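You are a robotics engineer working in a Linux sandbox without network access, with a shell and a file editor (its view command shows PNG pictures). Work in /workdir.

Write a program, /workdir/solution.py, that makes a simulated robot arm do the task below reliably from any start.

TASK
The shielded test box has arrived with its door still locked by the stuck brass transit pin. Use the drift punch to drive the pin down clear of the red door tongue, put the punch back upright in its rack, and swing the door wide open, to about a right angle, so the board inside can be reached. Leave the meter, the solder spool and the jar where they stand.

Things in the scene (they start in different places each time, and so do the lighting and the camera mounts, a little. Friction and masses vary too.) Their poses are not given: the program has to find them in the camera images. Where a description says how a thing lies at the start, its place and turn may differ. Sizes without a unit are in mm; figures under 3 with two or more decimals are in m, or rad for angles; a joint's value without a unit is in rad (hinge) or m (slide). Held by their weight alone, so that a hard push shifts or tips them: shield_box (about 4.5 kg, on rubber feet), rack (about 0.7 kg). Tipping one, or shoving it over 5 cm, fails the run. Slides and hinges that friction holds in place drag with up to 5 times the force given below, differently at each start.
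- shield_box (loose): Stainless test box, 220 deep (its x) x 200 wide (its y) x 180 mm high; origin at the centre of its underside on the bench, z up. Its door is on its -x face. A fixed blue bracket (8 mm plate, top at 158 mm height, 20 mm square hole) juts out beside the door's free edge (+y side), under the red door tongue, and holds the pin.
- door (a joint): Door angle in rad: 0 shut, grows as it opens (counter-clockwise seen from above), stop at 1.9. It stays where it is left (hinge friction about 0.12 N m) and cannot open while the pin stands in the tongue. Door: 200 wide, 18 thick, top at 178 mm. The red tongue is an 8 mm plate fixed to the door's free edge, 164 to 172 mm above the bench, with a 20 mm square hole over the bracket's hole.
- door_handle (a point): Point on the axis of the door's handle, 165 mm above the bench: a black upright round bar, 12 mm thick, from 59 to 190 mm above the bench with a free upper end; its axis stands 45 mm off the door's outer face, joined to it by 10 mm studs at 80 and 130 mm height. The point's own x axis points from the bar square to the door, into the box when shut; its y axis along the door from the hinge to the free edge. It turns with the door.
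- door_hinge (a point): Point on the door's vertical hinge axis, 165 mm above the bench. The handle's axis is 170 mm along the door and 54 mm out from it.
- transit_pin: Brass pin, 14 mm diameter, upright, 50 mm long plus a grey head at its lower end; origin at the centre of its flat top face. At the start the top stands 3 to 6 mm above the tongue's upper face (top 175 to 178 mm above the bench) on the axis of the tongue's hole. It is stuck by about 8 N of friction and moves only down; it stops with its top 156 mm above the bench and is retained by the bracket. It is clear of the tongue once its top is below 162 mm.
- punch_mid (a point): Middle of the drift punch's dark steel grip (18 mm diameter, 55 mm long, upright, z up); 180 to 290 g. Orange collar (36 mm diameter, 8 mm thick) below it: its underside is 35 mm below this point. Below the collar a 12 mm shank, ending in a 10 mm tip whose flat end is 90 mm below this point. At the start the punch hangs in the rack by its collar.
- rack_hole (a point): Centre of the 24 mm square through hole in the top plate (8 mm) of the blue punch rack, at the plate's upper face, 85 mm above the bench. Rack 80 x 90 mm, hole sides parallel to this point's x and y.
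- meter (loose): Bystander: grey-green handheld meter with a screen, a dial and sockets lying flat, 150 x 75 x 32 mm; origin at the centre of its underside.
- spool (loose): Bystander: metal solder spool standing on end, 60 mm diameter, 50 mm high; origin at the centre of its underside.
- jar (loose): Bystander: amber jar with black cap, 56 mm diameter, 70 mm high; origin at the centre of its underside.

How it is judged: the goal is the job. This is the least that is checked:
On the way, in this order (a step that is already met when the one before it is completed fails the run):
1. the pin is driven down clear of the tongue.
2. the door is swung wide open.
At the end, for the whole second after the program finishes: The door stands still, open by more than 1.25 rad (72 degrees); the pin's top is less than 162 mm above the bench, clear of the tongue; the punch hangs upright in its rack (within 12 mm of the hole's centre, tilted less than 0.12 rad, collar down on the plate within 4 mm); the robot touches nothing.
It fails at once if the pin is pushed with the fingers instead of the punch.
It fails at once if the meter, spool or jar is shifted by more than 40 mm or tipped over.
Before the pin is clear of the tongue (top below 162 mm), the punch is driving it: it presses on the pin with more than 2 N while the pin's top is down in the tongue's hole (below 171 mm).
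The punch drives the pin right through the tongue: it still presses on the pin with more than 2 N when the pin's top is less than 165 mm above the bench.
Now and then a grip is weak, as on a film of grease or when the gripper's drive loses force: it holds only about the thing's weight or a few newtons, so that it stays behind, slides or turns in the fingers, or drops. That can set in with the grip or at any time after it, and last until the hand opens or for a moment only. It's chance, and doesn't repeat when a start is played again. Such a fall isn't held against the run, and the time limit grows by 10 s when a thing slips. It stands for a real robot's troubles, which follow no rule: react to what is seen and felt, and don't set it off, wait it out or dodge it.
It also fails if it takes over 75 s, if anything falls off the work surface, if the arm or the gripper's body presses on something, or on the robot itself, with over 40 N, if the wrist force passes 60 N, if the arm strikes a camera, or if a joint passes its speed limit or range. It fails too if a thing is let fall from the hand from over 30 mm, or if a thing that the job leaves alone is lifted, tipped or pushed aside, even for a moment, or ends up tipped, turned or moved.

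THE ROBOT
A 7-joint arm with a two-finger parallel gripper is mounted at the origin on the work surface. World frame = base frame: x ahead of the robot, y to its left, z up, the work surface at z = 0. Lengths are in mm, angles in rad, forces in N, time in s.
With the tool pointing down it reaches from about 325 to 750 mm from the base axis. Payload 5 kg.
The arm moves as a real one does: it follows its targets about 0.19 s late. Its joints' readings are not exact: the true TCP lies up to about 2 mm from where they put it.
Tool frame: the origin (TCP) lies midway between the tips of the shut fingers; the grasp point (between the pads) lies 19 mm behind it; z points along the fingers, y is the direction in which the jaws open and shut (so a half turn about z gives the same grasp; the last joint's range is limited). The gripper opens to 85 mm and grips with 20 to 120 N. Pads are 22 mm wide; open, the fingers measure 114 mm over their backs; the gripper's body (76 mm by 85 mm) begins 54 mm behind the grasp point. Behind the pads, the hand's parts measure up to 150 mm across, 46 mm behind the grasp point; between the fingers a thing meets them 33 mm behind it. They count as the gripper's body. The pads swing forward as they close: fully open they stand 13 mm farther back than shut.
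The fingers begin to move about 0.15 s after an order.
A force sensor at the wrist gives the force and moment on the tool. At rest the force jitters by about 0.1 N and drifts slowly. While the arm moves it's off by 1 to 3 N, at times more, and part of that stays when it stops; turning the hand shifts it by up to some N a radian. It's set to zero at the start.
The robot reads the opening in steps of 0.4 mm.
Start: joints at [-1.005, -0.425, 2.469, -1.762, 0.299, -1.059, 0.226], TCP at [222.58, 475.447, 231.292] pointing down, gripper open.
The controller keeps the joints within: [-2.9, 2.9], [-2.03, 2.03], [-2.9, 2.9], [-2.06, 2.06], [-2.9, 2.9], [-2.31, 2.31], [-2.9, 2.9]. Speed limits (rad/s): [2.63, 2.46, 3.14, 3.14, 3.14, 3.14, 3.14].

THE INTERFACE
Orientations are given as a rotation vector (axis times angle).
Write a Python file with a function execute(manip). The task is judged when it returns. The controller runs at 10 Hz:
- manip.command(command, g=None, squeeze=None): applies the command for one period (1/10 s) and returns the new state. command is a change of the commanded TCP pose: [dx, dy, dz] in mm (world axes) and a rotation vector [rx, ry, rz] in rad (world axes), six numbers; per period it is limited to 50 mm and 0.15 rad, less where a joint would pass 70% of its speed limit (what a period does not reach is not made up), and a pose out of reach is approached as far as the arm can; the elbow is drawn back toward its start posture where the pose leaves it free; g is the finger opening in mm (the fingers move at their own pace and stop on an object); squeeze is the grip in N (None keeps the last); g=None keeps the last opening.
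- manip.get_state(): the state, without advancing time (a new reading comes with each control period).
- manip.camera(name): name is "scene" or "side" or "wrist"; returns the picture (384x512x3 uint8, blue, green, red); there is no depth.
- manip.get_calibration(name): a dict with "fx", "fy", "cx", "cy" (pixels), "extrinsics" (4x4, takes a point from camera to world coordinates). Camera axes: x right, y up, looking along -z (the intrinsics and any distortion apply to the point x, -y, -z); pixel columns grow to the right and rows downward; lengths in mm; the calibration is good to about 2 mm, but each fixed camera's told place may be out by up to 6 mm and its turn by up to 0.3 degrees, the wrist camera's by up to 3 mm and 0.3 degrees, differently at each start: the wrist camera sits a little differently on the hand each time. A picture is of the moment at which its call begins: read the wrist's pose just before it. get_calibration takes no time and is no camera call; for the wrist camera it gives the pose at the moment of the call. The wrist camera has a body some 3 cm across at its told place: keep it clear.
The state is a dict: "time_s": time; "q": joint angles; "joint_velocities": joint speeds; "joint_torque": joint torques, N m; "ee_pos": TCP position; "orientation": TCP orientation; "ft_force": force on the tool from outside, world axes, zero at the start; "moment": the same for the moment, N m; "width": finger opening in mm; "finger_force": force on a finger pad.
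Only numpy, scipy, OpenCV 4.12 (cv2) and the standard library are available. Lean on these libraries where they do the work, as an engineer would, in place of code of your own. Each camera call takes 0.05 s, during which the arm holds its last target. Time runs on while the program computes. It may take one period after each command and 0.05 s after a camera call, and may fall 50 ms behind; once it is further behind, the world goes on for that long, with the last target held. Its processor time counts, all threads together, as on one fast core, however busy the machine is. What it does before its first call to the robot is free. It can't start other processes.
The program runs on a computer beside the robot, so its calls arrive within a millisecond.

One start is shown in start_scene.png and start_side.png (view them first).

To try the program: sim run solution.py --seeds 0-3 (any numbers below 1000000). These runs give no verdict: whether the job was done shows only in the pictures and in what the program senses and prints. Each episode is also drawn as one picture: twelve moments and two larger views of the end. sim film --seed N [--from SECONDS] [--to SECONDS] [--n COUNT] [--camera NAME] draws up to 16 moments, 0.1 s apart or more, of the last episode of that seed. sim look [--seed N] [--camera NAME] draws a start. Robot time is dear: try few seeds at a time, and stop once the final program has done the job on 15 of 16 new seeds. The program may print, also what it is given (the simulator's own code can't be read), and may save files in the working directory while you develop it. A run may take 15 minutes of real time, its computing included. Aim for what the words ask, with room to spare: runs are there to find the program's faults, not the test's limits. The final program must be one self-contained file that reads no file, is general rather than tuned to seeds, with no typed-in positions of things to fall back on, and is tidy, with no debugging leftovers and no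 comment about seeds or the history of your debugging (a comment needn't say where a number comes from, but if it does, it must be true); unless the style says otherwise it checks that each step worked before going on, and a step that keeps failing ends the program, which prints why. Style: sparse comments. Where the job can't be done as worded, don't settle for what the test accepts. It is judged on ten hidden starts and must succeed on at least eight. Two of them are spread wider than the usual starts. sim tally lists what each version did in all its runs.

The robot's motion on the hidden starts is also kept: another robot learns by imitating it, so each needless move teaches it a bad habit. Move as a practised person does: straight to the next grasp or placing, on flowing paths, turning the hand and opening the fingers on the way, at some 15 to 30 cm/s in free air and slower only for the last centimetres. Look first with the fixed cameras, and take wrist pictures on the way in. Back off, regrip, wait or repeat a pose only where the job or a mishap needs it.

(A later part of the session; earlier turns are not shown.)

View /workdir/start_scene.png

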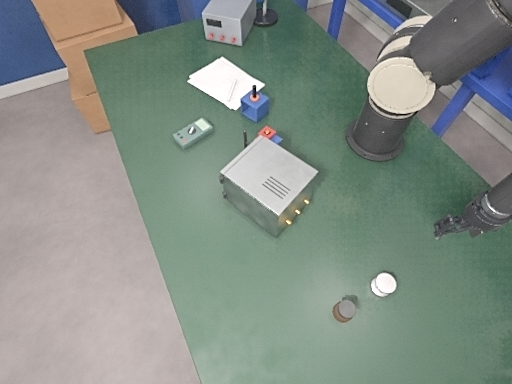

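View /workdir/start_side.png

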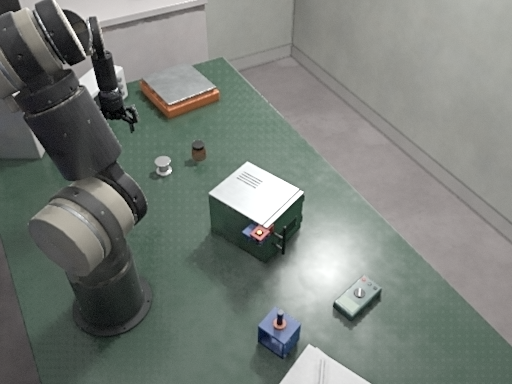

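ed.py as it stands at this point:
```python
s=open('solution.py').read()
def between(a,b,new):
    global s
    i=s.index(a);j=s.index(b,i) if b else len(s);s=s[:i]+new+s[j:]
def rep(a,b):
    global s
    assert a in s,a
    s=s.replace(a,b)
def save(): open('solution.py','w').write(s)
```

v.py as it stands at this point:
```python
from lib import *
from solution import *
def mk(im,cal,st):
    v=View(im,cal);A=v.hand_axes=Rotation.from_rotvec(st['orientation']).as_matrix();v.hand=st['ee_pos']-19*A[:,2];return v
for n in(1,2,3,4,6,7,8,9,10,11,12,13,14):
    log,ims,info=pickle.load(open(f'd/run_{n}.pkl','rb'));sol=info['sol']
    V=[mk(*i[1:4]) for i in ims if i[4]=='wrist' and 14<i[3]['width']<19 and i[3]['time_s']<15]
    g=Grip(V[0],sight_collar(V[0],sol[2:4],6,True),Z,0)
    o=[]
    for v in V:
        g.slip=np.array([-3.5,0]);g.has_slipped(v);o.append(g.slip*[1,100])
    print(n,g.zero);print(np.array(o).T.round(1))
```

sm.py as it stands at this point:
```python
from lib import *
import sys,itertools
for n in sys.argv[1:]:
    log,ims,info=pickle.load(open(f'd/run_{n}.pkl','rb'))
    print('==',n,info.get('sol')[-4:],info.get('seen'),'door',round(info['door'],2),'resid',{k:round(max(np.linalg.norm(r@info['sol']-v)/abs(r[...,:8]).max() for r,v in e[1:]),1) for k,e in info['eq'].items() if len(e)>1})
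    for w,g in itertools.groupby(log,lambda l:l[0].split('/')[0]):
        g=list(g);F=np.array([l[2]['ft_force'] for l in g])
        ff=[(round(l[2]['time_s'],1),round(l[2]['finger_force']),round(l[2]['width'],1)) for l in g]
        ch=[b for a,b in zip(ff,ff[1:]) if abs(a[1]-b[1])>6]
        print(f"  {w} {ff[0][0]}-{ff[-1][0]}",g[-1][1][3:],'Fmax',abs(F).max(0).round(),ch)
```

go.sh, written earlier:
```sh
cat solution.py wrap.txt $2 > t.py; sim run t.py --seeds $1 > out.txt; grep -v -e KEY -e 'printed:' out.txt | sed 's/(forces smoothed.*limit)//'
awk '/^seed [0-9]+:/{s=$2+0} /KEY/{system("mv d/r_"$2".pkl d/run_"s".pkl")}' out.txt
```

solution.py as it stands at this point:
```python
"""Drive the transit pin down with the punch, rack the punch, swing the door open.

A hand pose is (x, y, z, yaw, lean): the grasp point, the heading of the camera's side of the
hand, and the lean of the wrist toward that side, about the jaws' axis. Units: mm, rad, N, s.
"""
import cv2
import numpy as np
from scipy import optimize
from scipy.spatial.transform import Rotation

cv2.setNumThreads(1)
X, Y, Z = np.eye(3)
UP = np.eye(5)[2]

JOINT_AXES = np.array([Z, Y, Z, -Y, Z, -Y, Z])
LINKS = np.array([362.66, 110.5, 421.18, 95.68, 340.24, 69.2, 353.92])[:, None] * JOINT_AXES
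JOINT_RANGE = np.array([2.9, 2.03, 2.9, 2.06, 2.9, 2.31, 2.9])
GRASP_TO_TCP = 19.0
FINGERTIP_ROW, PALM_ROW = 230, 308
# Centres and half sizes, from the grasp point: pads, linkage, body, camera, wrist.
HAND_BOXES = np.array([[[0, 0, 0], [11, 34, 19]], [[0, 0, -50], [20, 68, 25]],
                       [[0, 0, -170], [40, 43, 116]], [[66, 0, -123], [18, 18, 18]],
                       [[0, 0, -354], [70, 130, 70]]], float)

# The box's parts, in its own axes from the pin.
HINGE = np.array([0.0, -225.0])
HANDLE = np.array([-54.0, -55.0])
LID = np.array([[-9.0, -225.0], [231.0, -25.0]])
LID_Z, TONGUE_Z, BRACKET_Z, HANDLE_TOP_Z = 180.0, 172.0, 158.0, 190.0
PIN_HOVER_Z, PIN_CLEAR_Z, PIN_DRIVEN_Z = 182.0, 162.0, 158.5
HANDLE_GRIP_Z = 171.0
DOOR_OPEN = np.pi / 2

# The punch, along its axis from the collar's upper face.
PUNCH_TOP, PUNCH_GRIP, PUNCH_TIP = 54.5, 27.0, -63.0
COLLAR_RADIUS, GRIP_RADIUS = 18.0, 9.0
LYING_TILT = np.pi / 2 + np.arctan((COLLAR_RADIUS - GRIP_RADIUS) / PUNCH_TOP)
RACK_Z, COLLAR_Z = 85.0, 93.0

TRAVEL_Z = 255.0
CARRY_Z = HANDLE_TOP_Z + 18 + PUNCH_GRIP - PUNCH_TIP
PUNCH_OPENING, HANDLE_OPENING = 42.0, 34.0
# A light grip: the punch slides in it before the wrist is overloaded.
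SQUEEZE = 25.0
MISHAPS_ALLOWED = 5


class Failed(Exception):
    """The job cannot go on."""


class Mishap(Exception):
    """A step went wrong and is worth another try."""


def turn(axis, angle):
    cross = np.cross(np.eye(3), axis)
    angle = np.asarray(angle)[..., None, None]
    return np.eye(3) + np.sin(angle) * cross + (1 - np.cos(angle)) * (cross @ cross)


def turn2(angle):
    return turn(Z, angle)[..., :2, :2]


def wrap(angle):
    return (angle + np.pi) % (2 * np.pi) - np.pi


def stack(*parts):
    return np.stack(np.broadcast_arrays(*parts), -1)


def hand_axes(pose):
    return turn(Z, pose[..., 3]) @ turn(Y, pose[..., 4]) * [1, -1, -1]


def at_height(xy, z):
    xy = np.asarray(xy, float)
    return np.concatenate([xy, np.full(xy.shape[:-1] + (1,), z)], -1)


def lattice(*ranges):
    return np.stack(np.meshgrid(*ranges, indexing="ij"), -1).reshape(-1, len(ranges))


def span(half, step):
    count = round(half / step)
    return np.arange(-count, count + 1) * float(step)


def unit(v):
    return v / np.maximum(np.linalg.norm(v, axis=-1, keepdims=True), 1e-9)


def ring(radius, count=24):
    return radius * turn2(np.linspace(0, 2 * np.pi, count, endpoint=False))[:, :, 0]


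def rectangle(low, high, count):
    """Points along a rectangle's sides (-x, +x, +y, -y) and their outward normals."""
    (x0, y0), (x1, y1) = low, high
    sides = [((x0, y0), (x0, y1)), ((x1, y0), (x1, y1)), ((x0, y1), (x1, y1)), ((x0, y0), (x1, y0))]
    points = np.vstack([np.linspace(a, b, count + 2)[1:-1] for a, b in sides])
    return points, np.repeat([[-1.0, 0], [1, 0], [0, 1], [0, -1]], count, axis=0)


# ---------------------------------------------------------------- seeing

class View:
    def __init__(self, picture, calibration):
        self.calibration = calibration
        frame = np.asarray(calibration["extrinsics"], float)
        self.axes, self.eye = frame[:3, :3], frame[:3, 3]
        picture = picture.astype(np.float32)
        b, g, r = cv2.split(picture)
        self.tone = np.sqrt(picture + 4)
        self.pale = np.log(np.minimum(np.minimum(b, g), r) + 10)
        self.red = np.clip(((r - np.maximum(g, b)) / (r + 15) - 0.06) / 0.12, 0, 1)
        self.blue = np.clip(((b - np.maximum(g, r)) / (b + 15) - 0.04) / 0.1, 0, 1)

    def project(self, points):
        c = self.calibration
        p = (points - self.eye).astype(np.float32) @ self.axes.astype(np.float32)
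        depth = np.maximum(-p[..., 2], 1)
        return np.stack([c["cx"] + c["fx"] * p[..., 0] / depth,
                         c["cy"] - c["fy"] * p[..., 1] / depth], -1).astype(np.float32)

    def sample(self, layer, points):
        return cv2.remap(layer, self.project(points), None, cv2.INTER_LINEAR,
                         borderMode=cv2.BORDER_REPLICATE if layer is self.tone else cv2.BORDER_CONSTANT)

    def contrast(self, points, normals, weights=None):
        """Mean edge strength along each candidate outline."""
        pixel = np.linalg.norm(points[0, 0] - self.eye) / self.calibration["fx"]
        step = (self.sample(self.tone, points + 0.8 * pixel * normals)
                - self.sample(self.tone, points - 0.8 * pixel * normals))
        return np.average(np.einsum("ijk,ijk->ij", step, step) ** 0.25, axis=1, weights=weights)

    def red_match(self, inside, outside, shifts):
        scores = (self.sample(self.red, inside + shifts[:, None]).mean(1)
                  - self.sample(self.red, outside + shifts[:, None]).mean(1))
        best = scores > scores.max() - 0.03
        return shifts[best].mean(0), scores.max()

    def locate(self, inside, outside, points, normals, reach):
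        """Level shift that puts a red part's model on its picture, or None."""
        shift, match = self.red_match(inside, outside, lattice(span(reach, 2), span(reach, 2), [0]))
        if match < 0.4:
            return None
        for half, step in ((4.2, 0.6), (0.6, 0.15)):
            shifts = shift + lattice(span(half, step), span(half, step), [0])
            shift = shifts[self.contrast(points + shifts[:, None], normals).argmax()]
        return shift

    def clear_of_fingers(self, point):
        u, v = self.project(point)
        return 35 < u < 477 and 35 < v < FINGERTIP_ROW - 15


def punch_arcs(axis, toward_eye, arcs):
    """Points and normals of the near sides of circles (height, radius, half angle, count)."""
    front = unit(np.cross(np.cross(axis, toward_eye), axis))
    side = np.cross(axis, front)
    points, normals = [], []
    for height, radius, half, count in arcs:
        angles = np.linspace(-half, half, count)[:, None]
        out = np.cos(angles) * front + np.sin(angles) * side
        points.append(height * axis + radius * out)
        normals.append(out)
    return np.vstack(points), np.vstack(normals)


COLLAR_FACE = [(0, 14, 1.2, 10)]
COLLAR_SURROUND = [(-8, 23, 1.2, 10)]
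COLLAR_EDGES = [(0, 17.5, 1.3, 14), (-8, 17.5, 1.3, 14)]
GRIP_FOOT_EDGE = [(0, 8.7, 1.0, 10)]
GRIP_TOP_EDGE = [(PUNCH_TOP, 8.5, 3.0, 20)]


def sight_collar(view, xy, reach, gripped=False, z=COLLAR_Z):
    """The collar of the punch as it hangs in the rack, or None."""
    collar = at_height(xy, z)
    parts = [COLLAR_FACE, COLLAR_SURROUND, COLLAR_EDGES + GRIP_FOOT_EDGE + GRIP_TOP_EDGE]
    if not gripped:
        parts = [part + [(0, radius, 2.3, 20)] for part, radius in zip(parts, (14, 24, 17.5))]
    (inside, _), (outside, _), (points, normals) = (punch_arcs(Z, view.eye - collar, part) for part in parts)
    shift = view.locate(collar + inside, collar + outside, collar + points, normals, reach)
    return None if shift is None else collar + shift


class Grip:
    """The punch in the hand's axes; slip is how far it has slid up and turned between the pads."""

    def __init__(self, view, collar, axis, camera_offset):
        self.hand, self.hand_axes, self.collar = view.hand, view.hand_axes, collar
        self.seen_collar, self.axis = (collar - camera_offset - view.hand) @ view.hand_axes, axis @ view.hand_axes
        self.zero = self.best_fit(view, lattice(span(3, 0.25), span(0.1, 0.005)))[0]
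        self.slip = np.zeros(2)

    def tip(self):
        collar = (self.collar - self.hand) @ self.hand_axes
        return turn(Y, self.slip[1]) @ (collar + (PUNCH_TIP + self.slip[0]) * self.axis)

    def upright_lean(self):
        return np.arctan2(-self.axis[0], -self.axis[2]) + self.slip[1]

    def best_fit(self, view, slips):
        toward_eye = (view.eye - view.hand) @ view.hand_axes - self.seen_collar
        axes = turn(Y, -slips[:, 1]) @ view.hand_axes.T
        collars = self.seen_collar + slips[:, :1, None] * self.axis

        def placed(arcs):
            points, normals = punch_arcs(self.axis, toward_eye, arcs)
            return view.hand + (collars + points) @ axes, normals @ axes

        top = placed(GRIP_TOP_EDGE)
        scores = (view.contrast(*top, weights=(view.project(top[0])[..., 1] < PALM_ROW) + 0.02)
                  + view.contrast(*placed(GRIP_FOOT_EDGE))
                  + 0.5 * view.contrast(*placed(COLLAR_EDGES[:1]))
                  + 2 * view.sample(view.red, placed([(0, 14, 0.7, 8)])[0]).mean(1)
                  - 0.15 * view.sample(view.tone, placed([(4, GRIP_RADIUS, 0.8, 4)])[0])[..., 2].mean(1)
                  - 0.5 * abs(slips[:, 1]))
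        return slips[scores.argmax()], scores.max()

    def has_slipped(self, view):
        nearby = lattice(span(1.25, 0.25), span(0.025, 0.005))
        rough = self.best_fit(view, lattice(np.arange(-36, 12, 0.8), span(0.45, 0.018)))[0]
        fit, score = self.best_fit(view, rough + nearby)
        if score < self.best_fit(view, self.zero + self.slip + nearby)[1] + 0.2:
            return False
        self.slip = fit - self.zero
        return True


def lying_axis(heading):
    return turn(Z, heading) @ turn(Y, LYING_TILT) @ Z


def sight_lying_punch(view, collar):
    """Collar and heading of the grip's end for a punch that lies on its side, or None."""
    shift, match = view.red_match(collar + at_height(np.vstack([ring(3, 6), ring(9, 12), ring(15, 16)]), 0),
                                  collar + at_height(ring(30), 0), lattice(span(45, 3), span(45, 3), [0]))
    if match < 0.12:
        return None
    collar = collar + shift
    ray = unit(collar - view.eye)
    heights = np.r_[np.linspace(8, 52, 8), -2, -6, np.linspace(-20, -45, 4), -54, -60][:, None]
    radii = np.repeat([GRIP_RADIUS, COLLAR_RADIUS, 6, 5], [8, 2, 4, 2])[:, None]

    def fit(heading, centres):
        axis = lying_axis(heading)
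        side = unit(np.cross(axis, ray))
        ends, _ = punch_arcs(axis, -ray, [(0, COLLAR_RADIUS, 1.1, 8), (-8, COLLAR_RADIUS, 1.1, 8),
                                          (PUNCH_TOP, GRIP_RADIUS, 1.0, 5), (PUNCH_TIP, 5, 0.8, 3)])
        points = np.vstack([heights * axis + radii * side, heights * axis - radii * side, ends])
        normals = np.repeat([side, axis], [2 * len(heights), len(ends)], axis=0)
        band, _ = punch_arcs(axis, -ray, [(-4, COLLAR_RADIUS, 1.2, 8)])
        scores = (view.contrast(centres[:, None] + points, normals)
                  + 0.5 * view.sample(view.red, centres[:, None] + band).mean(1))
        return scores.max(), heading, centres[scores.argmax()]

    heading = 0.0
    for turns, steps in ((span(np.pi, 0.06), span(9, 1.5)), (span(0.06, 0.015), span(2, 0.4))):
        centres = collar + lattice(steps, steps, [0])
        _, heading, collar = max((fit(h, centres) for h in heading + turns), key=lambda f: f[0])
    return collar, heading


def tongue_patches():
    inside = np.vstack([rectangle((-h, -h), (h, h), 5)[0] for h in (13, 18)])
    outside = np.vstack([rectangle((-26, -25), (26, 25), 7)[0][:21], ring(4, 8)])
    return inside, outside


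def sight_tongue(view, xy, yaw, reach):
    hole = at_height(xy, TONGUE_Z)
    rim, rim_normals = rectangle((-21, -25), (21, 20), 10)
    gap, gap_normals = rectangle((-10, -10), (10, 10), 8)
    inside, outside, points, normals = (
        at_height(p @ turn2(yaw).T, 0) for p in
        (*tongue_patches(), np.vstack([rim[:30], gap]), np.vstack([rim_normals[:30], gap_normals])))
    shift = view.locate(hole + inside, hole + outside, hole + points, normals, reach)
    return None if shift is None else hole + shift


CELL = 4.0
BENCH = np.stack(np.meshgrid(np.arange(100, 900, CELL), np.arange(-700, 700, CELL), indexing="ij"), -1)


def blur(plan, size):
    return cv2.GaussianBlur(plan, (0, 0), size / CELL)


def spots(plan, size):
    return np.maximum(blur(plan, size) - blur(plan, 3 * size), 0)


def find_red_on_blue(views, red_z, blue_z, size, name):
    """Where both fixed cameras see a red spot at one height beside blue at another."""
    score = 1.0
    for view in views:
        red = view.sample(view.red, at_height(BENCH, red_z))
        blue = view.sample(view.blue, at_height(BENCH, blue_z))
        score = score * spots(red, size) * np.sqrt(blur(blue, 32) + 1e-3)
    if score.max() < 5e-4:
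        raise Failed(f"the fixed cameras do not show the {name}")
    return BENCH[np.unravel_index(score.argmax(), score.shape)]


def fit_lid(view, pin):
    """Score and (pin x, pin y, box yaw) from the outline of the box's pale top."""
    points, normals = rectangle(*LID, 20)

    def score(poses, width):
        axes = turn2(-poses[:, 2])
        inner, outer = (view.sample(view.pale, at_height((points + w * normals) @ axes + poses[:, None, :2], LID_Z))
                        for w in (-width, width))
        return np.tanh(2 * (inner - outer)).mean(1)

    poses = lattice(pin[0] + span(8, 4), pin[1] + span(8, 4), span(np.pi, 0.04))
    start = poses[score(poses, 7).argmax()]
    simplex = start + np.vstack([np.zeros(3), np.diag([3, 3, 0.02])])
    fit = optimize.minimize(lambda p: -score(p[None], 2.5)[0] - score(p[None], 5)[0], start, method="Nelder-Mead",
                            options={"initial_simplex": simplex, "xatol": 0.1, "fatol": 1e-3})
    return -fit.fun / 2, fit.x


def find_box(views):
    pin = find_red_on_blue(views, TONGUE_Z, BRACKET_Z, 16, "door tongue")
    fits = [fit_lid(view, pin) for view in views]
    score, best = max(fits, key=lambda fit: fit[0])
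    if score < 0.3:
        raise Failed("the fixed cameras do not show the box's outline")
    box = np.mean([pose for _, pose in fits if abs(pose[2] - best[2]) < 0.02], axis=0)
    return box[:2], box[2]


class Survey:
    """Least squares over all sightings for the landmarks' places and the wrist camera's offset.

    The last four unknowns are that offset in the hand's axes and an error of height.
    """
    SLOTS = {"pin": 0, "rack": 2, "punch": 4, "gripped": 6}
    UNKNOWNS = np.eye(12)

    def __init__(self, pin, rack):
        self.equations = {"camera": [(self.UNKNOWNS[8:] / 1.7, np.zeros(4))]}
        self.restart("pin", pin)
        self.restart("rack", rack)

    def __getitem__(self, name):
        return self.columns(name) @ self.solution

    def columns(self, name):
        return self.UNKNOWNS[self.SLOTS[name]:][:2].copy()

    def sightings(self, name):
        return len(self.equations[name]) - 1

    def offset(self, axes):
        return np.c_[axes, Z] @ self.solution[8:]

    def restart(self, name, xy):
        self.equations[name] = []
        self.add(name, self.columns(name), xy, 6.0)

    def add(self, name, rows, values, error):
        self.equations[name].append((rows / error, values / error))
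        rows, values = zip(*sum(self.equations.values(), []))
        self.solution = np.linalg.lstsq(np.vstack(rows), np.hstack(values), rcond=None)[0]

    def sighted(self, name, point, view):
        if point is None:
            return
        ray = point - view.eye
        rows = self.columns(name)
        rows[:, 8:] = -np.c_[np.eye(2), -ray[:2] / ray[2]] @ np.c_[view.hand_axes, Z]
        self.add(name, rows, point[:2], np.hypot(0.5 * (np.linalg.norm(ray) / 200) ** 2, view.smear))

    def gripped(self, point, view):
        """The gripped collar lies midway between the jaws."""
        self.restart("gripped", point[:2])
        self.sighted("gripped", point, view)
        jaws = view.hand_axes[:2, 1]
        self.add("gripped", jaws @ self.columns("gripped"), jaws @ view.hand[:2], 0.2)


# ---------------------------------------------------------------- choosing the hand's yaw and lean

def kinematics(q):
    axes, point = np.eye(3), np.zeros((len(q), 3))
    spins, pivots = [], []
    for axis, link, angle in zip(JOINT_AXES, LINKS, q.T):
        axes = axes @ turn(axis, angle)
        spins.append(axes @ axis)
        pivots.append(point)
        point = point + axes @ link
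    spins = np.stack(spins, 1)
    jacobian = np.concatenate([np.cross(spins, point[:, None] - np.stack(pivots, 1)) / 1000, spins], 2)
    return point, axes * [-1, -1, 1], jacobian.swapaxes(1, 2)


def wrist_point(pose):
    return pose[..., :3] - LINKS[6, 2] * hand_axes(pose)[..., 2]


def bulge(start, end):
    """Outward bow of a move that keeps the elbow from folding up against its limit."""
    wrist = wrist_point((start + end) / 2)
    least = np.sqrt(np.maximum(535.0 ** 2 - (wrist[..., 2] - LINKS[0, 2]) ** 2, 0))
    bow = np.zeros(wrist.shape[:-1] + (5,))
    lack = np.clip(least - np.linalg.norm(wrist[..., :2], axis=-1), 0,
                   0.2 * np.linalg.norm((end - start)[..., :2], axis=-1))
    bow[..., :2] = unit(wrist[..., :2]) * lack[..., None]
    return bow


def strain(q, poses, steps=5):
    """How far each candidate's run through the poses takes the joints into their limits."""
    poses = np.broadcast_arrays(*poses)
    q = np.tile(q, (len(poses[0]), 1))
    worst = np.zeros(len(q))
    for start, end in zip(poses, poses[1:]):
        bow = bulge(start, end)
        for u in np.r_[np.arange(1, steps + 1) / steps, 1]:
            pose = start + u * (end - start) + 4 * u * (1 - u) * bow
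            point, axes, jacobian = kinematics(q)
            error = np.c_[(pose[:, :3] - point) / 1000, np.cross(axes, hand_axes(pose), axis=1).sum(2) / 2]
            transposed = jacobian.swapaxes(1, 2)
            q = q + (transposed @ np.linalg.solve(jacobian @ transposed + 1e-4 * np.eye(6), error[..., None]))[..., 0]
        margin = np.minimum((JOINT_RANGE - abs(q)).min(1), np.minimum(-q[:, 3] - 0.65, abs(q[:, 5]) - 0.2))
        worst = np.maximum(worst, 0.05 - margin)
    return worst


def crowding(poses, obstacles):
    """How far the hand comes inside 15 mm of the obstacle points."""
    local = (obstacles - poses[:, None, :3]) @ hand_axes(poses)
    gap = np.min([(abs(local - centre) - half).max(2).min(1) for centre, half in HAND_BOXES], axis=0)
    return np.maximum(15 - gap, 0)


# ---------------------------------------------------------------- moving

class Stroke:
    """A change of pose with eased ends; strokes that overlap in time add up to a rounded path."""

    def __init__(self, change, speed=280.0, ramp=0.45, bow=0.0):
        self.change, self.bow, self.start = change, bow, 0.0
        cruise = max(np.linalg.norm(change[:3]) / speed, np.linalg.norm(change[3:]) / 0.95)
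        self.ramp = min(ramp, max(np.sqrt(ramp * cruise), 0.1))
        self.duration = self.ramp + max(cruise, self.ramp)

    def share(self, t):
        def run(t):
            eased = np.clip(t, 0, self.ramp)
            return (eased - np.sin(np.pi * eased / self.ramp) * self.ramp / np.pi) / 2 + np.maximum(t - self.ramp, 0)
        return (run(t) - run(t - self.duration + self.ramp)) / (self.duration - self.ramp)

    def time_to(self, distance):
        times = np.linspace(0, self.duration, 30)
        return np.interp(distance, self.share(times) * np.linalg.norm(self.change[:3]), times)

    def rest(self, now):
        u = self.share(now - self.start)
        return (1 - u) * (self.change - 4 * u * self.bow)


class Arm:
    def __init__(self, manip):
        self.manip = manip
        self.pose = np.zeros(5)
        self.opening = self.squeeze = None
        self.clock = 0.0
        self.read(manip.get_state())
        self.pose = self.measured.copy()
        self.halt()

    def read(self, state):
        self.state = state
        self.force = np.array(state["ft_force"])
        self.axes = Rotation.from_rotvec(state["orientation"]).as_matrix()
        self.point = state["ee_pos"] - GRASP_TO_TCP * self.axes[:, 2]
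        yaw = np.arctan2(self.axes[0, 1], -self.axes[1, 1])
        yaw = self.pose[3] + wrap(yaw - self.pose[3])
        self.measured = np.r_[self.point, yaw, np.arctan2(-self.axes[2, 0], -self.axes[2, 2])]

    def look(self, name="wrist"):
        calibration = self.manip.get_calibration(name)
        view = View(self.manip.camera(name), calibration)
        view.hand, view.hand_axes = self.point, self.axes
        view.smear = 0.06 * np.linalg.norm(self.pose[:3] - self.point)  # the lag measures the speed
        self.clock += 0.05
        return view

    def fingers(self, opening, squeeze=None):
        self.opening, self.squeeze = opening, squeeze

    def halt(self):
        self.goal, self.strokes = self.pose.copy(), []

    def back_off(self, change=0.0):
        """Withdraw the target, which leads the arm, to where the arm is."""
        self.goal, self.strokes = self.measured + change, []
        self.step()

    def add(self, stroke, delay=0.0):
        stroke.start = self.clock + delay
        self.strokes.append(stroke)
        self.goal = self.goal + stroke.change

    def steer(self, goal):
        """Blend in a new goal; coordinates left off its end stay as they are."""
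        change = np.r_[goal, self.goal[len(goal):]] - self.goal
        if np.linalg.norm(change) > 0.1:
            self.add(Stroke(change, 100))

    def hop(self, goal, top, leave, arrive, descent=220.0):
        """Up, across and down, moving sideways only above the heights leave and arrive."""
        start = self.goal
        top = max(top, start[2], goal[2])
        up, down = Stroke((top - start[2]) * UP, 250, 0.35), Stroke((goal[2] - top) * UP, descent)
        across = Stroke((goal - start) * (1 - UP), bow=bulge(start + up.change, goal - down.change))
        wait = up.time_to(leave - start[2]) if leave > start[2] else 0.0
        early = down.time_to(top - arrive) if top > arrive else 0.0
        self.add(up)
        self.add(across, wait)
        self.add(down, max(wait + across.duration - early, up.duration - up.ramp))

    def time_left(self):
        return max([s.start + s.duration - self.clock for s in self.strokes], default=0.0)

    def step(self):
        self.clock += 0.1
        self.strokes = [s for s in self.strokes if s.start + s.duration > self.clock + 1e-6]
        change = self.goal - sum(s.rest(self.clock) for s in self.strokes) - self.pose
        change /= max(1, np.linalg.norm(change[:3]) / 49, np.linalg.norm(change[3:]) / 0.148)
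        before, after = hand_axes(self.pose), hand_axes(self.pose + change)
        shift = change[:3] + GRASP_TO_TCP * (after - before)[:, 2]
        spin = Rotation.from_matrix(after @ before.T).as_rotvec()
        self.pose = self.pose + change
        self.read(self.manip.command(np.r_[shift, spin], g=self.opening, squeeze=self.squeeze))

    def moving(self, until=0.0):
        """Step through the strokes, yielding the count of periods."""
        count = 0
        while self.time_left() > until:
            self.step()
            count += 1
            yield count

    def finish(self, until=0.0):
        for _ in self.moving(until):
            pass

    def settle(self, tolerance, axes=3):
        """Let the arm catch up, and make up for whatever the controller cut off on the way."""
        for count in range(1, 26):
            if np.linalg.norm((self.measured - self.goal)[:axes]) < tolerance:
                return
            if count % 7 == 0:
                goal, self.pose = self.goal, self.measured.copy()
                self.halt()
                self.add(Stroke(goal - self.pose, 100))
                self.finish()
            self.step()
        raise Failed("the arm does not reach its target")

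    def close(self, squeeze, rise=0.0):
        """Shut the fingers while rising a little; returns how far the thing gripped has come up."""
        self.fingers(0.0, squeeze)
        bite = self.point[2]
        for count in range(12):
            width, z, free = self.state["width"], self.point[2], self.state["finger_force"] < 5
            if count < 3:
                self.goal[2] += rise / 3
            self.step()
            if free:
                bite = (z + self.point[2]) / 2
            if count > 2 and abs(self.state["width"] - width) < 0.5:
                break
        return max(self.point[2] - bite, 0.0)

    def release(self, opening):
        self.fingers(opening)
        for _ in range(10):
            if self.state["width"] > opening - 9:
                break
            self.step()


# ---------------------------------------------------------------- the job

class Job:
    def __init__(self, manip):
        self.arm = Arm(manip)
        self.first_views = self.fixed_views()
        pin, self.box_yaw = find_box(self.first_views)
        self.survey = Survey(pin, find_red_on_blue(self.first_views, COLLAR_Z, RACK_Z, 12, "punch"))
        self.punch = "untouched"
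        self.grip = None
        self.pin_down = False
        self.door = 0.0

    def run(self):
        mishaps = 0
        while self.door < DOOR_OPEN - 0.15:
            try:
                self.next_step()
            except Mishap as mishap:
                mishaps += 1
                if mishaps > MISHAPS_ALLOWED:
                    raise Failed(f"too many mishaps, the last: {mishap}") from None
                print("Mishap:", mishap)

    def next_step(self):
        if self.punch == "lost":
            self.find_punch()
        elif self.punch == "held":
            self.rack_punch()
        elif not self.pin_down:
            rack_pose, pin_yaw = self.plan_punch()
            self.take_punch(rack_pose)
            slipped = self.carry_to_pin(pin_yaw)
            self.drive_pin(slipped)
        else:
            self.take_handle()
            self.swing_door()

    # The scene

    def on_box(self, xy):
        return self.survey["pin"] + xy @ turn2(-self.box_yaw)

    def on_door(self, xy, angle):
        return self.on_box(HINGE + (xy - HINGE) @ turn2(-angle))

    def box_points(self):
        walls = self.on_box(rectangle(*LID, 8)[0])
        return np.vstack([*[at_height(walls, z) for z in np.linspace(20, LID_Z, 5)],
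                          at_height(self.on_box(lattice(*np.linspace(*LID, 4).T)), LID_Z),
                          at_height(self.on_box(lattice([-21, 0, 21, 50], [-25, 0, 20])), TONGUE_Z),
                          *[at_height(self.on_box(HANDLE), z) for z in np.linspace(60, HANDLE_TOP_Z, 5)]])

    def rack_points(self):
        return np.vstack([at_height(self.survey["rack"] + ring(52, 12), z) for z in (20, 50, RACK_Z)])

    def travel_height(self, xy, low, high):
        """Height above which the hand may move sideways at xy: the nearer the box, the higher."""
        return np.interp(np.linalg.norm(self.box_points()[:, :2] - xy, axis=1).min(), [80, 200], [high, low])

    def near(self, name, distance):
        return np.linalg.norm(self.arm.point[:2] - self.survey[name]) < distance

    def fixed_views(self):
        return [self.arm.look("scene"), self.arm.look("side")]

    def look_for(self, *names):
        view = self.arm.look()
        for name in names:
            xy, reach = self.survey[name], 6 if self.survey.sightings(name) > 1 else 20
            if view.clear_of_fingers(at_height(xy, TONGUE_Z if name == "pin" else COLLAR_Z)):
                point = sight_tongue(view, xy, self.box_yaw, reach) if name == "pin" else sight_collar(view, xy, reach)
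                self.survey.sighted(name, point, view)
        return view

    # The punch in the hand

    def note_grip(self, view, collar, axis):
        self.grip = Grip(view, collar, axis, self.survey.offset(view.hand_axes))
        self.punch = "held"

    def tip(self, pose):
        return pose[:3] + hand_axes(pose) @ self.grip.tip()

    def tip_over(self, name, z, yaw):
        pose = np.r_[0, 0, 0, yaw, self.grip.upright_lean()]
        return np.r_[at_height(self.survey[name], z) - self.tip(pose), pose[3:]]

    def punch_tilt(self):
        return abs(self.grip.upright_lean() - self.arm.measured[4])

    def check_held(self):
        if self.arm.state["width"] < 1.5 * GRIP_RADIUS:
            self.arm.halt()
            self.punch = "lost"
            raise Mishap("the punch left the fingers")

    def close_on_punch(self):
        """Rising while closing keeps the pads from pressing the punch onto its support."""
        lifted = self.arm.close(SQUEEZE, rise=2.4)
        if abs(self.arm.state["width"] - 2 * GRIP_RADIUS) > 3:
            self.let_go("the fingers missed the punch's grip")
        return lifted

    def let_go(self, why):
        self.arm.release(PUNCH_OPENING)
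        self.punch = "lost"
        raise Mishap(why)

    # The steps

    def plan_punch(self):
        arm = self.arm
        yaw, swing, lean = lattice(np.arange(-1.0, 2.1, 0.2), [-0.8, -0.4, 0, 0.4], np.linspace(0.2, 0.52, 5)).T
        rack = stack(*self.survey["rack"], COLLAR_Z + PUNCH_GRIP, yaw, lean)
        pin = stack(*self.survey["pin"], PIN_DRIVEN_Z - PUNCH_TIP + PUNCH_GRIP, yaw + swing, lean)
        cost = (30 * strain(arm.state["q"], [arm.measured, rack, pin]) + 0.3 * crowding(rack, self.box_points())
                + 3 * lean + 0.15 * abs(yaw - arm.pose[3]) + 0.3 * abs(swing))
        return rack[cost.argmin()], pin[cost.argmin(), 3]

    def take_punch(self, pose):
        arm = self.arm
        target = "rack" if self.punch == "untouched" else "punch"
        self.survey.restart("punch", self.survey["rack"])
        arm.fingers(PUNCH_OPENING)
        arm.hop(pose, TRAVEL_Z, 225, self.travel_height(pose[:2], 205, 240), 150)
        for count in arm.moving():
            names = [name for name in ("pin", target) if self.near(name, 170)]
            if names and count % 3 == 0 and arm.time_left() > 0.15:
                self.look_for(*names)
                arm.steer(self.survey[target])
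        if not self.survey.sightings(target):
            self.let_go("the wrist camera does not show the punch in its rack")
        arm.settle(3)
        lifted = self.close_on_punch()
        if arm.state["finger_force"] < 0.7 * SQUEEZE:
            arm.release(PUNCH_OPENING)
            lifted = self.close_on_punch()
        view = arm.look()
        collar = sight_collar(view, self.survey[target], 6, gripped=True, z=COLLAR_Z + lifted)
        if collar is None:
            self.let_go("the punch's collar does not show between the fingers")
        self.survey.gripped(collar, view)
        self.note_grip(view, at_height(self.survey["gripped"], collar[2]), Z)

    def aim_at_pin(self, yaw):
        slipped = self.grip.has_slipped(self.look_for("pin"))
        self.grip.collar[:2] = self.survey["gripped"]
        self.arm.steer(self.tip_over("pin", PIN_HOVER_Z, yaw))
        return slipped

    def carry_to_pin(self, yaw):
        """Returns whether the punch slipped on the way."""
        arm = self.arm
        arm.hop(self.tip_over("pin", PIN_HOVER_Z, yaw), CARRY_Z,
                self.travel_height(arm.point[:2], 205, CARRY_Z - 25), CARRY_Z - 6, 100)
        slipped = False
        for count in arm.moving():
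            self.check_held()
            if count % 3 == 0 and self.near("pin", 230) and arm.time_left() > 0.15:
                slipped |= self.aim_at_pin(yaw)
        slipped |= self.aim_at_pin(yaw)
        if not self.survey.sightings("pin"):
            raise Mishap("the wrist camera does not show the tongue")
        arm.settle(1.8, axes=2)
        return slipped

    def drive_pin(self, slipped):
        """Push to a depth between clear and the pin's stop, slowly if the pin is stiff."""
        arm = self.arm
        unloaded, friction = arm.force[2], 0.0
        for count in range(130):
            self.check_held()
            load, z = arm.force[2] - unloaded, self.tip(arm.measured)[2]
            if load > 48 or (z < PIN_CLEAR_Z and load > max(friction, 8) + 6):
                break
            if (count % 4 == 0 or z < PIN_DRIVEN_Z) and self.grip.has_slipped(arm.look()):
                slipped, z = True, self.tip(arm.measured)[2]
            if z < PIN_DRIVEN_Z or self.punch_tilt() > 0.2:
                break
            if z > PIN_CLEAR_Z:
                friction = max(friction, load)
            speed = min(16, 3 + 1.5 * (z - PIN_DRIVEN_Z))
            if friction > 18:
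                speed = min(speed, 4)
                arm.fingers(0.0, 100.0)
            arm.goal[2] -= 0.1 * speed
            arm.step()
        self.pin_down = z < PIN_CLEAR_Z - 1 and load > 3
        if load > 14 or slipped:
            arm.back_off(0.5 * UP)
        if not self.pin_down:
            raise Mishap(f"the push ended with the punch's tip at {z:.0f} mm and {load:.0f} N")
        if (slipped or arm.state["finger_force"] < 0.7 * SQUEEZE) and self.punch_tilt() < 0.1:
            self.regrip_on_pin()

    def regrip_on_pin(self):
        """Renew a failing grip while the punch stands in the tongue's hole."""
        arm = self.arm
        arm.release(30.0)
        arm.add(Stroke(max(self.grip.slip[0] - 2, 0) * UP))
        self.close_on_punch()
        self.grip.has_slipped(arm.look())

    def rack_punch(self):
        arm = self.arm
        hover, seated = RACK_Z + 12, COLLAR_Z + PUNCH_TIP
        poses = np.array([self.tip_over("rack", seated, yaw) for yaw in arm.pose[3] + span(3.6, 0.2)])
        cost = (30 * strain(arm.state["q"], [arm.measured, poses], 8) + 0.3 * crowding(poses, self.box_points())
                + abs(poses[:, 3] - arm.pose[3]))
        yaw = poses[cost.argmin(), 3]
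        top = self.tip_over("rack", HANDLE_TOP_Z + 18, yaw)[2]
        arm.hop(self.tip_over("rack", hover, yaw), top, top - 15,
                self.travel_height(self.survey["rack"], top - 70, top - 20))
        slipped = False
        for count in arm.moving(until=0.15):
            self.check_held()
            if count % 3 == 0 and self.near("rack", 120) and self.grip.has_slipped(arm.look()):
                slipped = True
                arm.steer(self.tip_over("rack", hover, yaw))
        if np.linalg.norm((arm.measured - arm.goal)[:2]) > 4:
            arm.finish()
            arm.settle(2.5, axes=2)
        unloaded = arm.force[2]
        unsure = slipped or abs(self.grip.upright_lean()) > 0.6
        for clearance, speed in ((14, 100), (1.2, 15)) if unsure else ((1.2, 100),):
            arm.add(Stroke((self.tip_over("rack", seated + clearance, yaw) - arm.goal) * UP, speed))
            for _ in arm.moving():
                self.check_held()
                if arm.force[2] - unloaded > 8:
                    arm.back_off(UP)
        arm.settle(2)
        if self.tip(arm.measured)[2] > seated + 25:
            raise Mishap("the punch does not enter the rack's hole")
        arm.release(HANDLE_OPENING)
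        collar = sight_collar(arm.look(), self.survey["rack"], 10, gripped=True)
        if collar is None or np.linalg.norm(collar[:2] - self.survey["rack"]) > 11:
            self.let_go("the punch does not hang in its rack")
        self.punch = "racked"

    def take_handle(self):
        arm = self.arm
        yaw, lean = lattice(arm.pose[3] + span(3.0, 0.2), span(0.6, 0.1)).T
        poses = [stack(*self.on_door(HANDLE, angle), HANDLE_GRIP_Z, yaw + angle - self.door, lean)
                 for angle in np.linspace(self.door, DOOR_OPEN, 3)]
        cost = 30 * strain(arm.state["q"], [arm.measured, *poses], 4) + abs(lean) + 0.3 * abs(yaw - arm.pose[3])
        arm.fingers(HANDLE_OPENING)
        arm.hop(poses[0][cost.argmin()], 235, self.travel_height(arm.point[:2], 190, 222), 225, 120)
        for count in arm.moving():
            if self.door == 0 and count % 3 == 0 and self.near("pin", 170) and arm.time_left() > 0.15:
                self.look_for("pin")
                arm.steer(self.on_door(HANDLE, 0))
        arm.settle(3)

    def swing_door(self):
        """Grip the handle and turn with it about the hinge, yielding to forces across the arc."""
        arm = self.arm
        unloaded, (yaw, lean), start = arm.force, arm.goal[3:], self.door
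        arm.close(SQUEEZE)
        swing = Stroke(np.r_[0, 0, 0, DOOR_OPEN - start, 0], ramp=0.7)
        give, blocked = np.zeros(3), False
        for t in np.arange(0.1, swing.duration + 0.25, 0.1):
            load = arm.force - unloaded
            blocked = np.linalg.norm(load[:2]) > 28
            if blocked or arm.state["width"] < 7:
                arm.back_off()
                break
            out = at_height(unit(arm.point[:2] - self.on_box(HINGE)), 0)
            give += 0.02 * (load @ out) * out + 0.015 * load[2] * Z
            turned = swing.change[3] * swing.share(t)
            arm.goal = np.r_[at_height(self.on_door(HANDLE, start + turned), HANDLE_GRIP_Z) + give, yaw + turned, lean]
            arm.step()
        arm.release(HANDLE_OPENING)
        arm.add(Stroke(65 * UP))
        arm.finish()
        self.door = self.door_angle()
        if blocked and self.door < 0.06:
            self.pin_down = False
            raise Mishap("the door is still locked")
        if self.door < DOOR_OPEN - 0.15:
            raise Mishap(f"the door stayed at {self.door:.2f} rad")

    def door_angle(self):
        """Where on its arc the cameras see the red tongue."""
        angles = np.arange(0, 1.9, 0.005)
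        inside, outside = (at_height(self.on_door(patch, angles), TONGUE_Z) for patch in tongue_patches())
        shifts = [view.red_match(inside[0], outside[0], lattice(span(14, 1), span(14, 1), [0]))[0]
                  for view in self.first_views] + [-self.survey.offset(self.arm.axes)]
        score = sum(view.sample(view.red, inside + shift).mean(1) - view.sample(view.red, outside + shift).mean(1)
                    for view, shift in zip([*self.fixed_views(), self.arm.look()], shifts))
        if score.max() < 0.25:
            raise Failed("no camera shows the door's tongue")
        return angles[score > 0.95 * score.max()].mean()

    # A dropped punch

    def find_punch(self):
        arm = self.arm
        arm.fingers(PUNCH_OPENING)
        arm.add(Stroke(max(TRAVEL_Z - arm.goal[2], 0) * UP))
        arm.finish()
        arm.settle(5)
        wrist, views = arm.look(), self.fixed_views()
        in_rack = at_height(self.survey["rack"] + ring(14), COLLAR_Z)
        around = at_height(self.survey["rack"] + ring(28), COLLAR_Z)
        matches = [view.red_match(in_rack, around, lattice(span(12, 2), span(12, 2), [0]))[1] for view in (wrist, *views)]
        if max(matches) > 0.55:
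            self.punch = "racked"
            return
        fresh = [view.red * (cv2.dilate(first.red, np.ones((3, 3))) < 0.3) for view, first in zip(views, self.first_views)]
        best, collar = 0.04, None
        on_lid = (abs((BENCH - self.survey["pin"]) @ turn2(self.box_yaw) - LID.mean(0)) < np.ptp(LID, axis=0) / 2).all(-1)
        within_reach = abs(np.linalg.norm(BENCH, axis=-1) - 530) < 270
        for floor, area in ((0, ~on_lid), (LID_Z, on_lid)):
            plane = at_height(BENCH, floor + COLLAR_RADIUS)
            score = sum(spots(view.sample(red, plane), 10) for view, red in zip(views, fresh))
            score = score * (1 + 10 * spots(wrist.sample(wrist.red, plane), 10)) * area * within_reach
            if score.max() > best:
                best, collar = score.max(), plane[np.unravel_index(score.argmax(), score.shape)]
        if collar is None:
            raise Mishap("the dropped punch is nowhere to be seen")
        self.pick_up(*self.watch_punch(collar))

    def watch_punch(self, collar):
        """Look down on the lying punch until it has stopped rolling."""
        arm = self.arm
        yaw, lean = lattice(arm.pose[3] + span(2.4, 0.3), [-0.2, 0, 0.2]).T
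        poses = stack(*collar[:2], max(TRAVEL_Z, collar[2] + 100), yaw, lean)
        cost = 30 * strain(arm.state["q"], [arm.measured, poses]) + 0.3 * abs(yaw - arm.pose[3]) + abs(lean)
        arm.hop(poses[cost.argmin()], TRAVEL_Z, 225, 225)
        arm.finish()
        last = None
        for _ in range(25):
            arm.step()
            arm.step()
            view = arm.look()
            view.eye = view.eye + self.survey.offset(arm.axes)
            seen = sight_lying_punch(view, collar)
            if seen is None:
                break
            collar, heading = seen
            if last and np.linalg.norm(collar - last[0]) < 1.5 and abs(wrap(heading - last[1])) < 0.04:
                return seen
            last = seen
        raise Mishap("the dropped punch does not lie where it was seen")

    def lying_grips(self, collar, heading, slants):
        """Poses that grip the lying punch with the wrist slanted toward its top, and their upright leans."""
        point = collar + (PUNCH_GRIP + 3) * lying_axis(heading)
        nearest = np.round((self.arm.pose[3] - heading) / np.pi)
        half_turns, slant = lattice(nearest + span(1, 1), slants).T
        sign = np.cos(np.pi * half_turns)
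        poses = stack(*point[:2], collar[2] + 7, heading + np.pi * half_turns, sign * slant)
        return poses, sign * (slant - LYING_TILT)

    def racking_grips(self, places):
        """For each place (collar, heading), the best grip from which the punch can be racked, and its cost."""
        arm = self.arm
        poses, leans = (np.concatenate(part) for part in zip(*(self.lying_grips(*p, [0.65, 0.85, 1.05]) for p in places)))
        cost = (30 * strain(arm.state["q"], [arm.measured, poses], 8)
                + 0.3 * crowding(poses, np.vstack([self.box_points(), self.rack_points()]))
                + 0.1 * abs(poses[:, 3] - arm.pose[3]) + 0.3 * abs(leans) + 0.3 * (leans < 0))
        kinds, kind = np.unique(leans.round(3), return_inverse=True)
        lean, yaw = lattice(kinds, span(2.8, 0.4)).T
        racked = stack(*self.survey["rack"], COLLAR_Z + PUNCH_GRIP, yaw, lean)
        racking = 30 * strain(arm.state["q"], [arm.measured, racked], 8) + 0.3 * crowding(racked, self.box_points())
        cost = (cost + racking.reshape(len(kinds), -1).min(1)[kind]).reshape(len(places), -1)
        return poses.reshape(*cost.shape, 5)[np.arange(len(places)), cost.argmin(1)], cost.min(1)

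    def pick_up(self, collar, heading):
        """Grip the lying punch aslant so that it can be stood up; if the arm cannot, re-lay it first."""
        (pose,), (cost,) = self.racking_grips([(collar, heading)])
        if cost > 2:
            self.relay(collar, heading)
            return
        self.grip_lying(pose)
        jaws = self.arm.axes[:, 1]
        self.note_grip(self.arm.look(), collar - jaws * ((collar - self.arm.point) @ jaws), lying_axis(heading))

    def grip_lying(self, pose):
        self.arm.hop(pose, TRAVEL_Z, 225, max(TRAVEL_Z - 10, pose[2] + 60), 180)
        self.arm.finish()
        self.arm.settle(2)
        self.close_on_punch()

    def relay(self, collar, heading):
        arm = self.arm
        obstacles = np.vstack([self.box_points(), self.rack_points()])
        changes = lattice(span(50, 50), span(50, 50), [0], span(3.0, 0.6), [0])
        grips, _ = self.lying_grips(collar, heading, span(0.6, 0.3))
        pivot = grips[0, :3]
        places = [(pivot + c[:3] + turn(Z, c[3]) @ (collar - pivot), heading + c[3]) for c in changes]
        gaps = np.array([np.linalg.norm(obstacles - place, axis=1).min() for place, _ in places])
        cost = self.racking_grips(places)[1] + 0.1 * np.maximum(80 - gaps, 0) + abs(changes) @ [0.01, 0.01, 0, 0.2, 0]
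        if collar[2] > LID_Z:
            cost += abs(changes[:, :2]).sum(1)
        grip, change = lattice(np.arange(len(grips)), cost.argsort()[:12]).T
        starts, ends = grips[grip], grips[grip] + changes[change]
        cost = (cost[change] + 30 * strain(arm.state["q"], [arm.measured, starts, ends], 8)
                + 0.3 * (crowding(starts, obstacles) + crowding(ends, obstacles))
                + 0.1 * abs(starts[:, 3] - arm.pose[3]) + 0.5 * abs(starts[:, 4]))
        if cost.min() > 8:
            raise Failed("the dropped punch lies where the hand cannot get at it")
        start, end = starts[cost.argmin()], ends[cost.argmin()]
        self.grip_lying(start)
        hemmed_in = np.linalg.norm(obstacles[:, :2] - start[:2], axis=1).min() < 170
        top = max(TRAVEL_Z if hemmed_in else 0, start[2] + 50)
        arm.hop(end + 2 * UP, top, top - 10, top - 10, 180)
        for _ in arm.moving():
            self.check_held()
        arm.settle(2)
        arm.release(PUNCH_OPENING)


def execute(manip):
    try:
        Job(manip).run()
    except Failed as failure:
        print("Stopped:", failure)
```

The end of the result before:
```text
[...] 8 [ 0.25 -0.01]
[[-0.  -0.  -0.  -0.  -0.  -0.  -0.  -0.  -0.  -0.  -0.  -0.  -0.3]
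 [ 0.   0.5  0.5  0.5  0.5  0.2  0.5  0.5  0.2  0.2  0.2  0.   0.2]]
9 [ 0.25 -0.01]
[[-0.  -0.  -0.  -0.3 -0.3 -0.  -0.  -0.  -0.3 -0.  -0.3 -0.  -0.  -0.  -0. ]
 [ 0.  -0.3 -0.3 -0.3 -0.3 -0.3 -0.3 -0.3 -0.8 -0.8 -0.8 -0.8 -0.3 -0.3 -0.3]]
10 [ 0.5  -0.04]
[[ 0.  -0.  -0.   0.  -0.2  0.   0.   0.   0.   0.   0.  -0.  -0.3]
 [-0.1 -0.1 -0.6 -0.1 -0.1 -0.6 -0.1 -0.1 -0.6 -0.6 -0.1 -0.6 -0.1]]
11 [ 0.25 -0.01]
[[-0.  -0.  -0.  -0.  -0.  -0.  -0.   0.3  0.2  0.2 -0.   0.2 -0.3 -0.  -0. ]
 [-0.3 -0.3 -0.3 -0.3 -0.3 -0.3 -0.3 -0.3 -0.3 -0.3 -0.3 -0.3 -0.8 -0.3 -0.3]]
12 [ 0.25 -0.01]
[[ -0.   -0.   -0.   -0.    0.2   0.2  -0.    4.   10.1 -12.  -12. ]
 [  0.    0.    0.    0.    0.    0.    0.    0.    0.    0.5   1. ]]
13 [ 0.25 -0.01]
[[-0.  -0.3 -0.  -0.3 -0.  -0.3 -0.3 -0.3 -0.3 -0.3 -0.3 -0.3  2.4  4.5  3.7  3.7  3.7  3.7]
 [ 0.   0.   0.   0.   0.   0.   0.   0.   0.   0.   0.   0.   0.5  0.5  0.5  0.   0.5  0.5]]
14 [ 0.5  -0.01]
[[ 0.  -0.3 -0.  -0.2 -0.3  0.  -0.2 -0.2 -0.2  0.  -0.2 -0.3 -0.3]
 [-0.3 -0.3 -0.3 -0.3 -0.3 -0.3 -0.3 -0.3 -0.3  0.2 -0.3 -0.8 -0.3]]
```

```bash
cd /workdir; python - <<'E'
from ed import *
rep("normals, weights=None):","normals, visible=True):")
rep('''"""Mean edge strength along each candidate outline."""''','''"""Mean edge strength along each candidate outline; hidden points count as a faint edge."""''')
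rep('''np.average(np.einsum("ijk,ijk->ij", step, step) ** 0.25, axis=1, weights=weights)''','''np.where(visible, np.einsum("ijk,ijk->ij", step, step) ** 0.25, 1.0).mean(1)''')
rep("weights=(view.project(top[0])[..., 1] < PALM_ROW) + 0.02","visible=view.project(top[0])[..., 1] < PALM_ROW")
rep("- 0.5 * abs(slips[:, 1])","- abs(slips[:, 1])")
save()
E
OMP_NUM_THREADS=1 python v.py | grep -A2 -E '^(4|7|12|13) '
cat > f_drop.txt <<'E'
def _fault(M,w,g,sq):
    if not hasattr(M,'f'):
        r=np.random.default_rng(int(abs(M.ims[0][2]['extrinsics'][0,3])*100));M.f=[r.choice(['carry_to_pin','rack_punch']),r.integers(8,18),0];print('FAULT',M.f)
    if w.startswith(M.f[0]) or M.f[2]>0:M.f[2]+=1
    if M.f[1]<=M.f[2]<M.f[1]+3:return 30.,sq
    return g,sq
_wp=Job.watch_punch
def _wp2(s,c):
    print('coarse',c);r=_wp(s,c);print('lying',r,s.arm.state['time_s']);return r
Job.watch_punch=_wp2
_rg=Job.racking_grips
def _rg2(s,p):
    r=_rg(s,p)
    if len(p)==1:print('grip',r)
    return r
Job.racking_grips=_rg2
E
sh go.sh 20-23 f_drop.txt; python sm.py 20 21 22 23
```

```text
4 [-1.5  -0.03]
[[-0.1 -0.4 -0.9 -0.7 -0.7 -0.7 -0.7 -0.7 -0.9 -0.9 -0.9 -0.4 -0.4 -0.4]
 [ 0.2 -0.1 -1.1 -0.6 -0.6 -0.6 -0.6 -0.6 -1.1 -1.1 -1.1 -0.6 -0.3  0.7]]
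--
7 [ 0.   -0.07]
[[-0.  -0.   0.   0.8  0.3  0.8 -0.3  0.  -0.   0.  -0.  -0.   0.8  0.8]
 [-0.2  0.6  0.4  2.9  1.4  2.9 -1.2  0.4 -0.7  0.4 -0.7 -0.2  2.9  2.9]]
--
12 [ 0.25 -0.01]
[[ -0.   -0.   -0.   -0.    0.2   0.2  -0.    4.   10.1 -12.  -12. ]
 [  0.    0.    0.    0.    0.    0.    0.    0.    0.    0.5   1. ]]
13 [ 0.25 -0.01]
[[-0.  -0.3 -0.  -0.3 -0.  -0.3 -0.3 -0.3 -0.3 -0.3 -0.3 -0.3  2.4  4.5  3.7  3.7  3.7  3.5]
 [ 0.   0.   0.   0.   0.   0.   0.   0.   0.   0.   0.   0.   0.5  0.   0.5  0.5  0.5  0.5]]
seed 20: ran (48.36 s, 0.46 s of it while the program computed)
  peaks : {'wrist_N': 15.27, 'joint_speed': 0.45}
    FAULT [np.str_('rack_punch'), np.int64(11), 0]
    SLIP [-1.85  0.  ] at [436.  95. 279.]
    SLIP [ 0.25  -0.005] at [435.  96. 271.]
    SLIP [-1.85  0.  ] at [436.  96. 252.]
    Mishap: the punch left the fingers
    coarse [ 412. -152.   18.]
    lying (array([ 409.8, -152. ,   18. ]), np.float64(-1.725)) 14.8417
    grip (array([[ 405.25377372, -181.24790555,   25.        ,   -1.725     ,
               0.65      ]]), array([14.92371256]))
    coarse [ 372. -188.   18.]
    lying (array([ 375.7 , -185.75,   18.  ]), np.float64(0.12)) 28.2417
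    grip (array([[ 4.05086266e+02, -1.82206624e+02,  2.50000000e+01,
             1.20000000e-01,  1.05000000e+00]]), array([0.50983707]))
seed 21: ran (39.77 s, 0.47 s of it while the program computed)
  peaks : {'wrist_N': 5.28, 'joint_speed': 0.57}
    FAULT [np.str_('carry_to_pin'), np.int64(9), 0]
    SLIP [-25.05    0.082] at [ 522. -218.  298.]
    Mishap: the punch left the fingers
    coarse [ 476. -120.   18.]
    lying (array([ 472.88571429, -115.34285714,   18.        ]), np.float64(1.14)) 8.4
    grip (array([[485.24614587, -88.44810145,  25.        ,   1.14      ,
              0.85      ]]), array([15.16513833]))
    coarse [ 400. -140.   18.]
    lying (array([ 403.9, -138. ,   18. ]), np.float64(-0.12)) 21.9
    grip (array([[ 433.2862661 , -141.54337649,   25.        ,   -3.26159265,
              -0.65      ]]), array([0.33133707]))
    Stopped: the arm does not reach its target
seed 22: ran (20.97 s, 0.12 s of it while the program computed)
  peaks : {'wrist_N': 17.15, 'joint_speed': 0.38}
    FAULT [np.str_('rack_punch'), np.int64(17), 0]
    SLIP [-7.65   0.009] at [ 455. -351.  261.]
    SLIP [-36.95    0.395] at [ 455. -358.  202.]
    Mishap: the punch left the fingers
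seed 23: ran (55.75 s, 0.7 s of it while the program computed)
  peaks : {'wrist_N': 5.08, 'joint_speed': 0.61}
    FAULT [np.str_('carry_to_pin'), np.int64(15), 0]
    SLIP [-35.15    0.391] at [520. -21. 300.]
    Mishap: the punch left the fingers
    coarse [560. -72.  18.]
    lying (array([570.        , -68.26666667,  18.        ]), np.float64(-0.825)) 8.925
    grip (array([[590.08469189, -90.00863769,  25.        ,  -0.825     ,
              0.65      ]]), array([6.92286708]))
    coarse [ 604. -104.   18.]
    lying (array([ 610.65, -102.55,   18.  ]), np.float64(0.39)) 21.325
    grip (array([[ 6.38026498e+02, -9.12967559e+01,  2.50000000e+01,
             3.90000000e-01,  8.50000000e-01]]), array([11.80116982]))
    coarse [716. -84.  18.]
    lying (array([715.1, -85.5,  18. ]), np.float64(-2.925)) 36.475
    grip (array([[686.1924485 , -91.86094479,  25.        ,  -2.925     ,
              0.85      ]]), array([0.88267781]))
    Stopped: the arm does not reach its target
seed 20 drawn, picture: /workdir/pics/film_38_20.png
seed 21 drawn, picture: /workdir/pics/film_38_21.png
seed 22 drawn, picture: /workdir/pics/film_38_22.png
seed 23 drawn, picture: /workdir/pics/film_38_23.png
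4 run
== 20 [-0.54  0.79 -0.07  0.21] {'camera': 0, 'pin': 5, 'rack': 3, 'punch': 0, 'gripped': 2} door 1.57 resid {'pin': np.float64(0.9), 'rack': np.float64(0.4), 'gripped': np.float64(0.0)}
  take_punch 0.3-5.2 [1.   0.36] Fmax [2. 2. 2.] [(5.1, 26, 17.4)]
  carry_to_pin 5.4-8.4 [1.   0.36] Fmax [2. 2. 3.] []
  drive_pin 8.6-11.3 [1.   0.36] Fmax [1. 1. 6.] [(10.9, 0, 23.1), (11.2, 27, 17.4)]
  rack_punch 11.5-13.0 [1.   0.36] Fmax [1. 2. 4.] [(12.6, 0, 23.1)]
  find_punch 13.1-31.9 [0.12 1.05] Fmax [2. 3. 4.] [(20.2, 27, 16.7), (25.6, 0, 22.8), (31.8, 26, 16.4)]
  rack_punch 32.0-39.4 [-1.88 -0.69] Fmax [2. 2. 4.] [(39.3, 0, 22.4)]
  take_handle 39.6-42.7 [-1.88 -0.1 ] Fmax [2. 3. 1.] []
  swing_door 42.8-46.8 [-0.31 -0.1 ] Fmax [11.  9. 14.] [(43.1, 27, 11.0), (46.0, 0, 17.1)]
== 21 [-0.72  0.41 -0.09  0.2 ] {'camera': 0, 'pin': 1, 'rack': 3, 'punch': 0, 'gripped': 2} door 0.0 resid {'pin': np.float64(1.5), 'rack': np.float64(0.4), 'gripped': np.float64(0.0)}
  take_punch 0.3-5.0 [1.2 0.2] Fmax [2. 2. 3.] [(4.9, 25, 17.4)]
  carry_to_pin 5.2-6.5 [1.2  0.21] Fmax [2. 2. 4.] [(6.1, 0, 23.1)]
  find_punch 6.6-25.3 [-3.26 -0.65] Fmax [4. 2. 4.] [(14.5, 27, 16.7), (19.2, 0, 22.8), (25.2, 27, 16.7)]
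  rack_punch 25.5-38.4 [0.14 1.09] Fmax [2. 2. 5.] []
== 22 [-0.04  0.07 -0.13  0.13] {'camera': 0, 'pin': 4, 'rack': 3, 'punch': 0, 'gripped': 2} door 1.57 resid {'pin': np.float64(0.5), 'rack': np.float64(0.7), 'gripped': np.float64(0.0)}
  take_punch 0.3-5.1 [0.8  0.28] Fmax [2. 2. 3.] [(5.0, 25, 17.4)]
  carry_to_pin 5.3-7.8 [0.8  0.28] Fmax [1. 2. 4.] []
  drive_pin 7.9-9.9 [0.8  0.28] Fmax [1. 1. 6.] []
  rack_punch 10.1-12.3 [1.   0.29] Fmax [2. 2. 5.] [(11.8, 0, 23.1)]
  find_punch 12.4-13.0 [1.   0.29] Fmax [0. 0. 1.] []
  take_handle 13.3-15.3 [0.2 0.1] Fmax [2. 2. 1.] []
  swing_door 15.4-19.4 [1.77 0.1 ] Fmax [ 7.  8. 17.] [(15.7, 27, 11.0), (18.6, 0, 17.1)]
== 23 [-0.18  0.36  0.05 -0.02] {'camera': 0, 'pin': 3, 'rack': 3, 'punch': 0, 'gripped': 2} door 0.0 resid {'pin': np.float64(0.7), 'rack': np.float64(0.9), 'gripped': np.float64(0.0)}
  take_punch 0.3-5.1 [1.2 0.2] Fmax [2. 2. 2.] [(5.0, 25, 17.4)]
  carry_to_pin 5.2-7.3 [1.2  0.23] Fmax [1. 2. 5.] [(6.8, 0, 29.5)]
  find_punch 7.4-44.0 [-2.92  0.85] Fmax [ 2.  5. 14.] [(13.8, 27, 16.7), (18.5, 0, 22.4), (27.4, 27, 16.7), (34.0, 0, 22.8), (43.8, 7, 21.4), (43.9, 25, 16.7)]
  rack_punch 44.1-54.4 [-2.92 -0.88] Fmax [2. 3. 4.] []
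```

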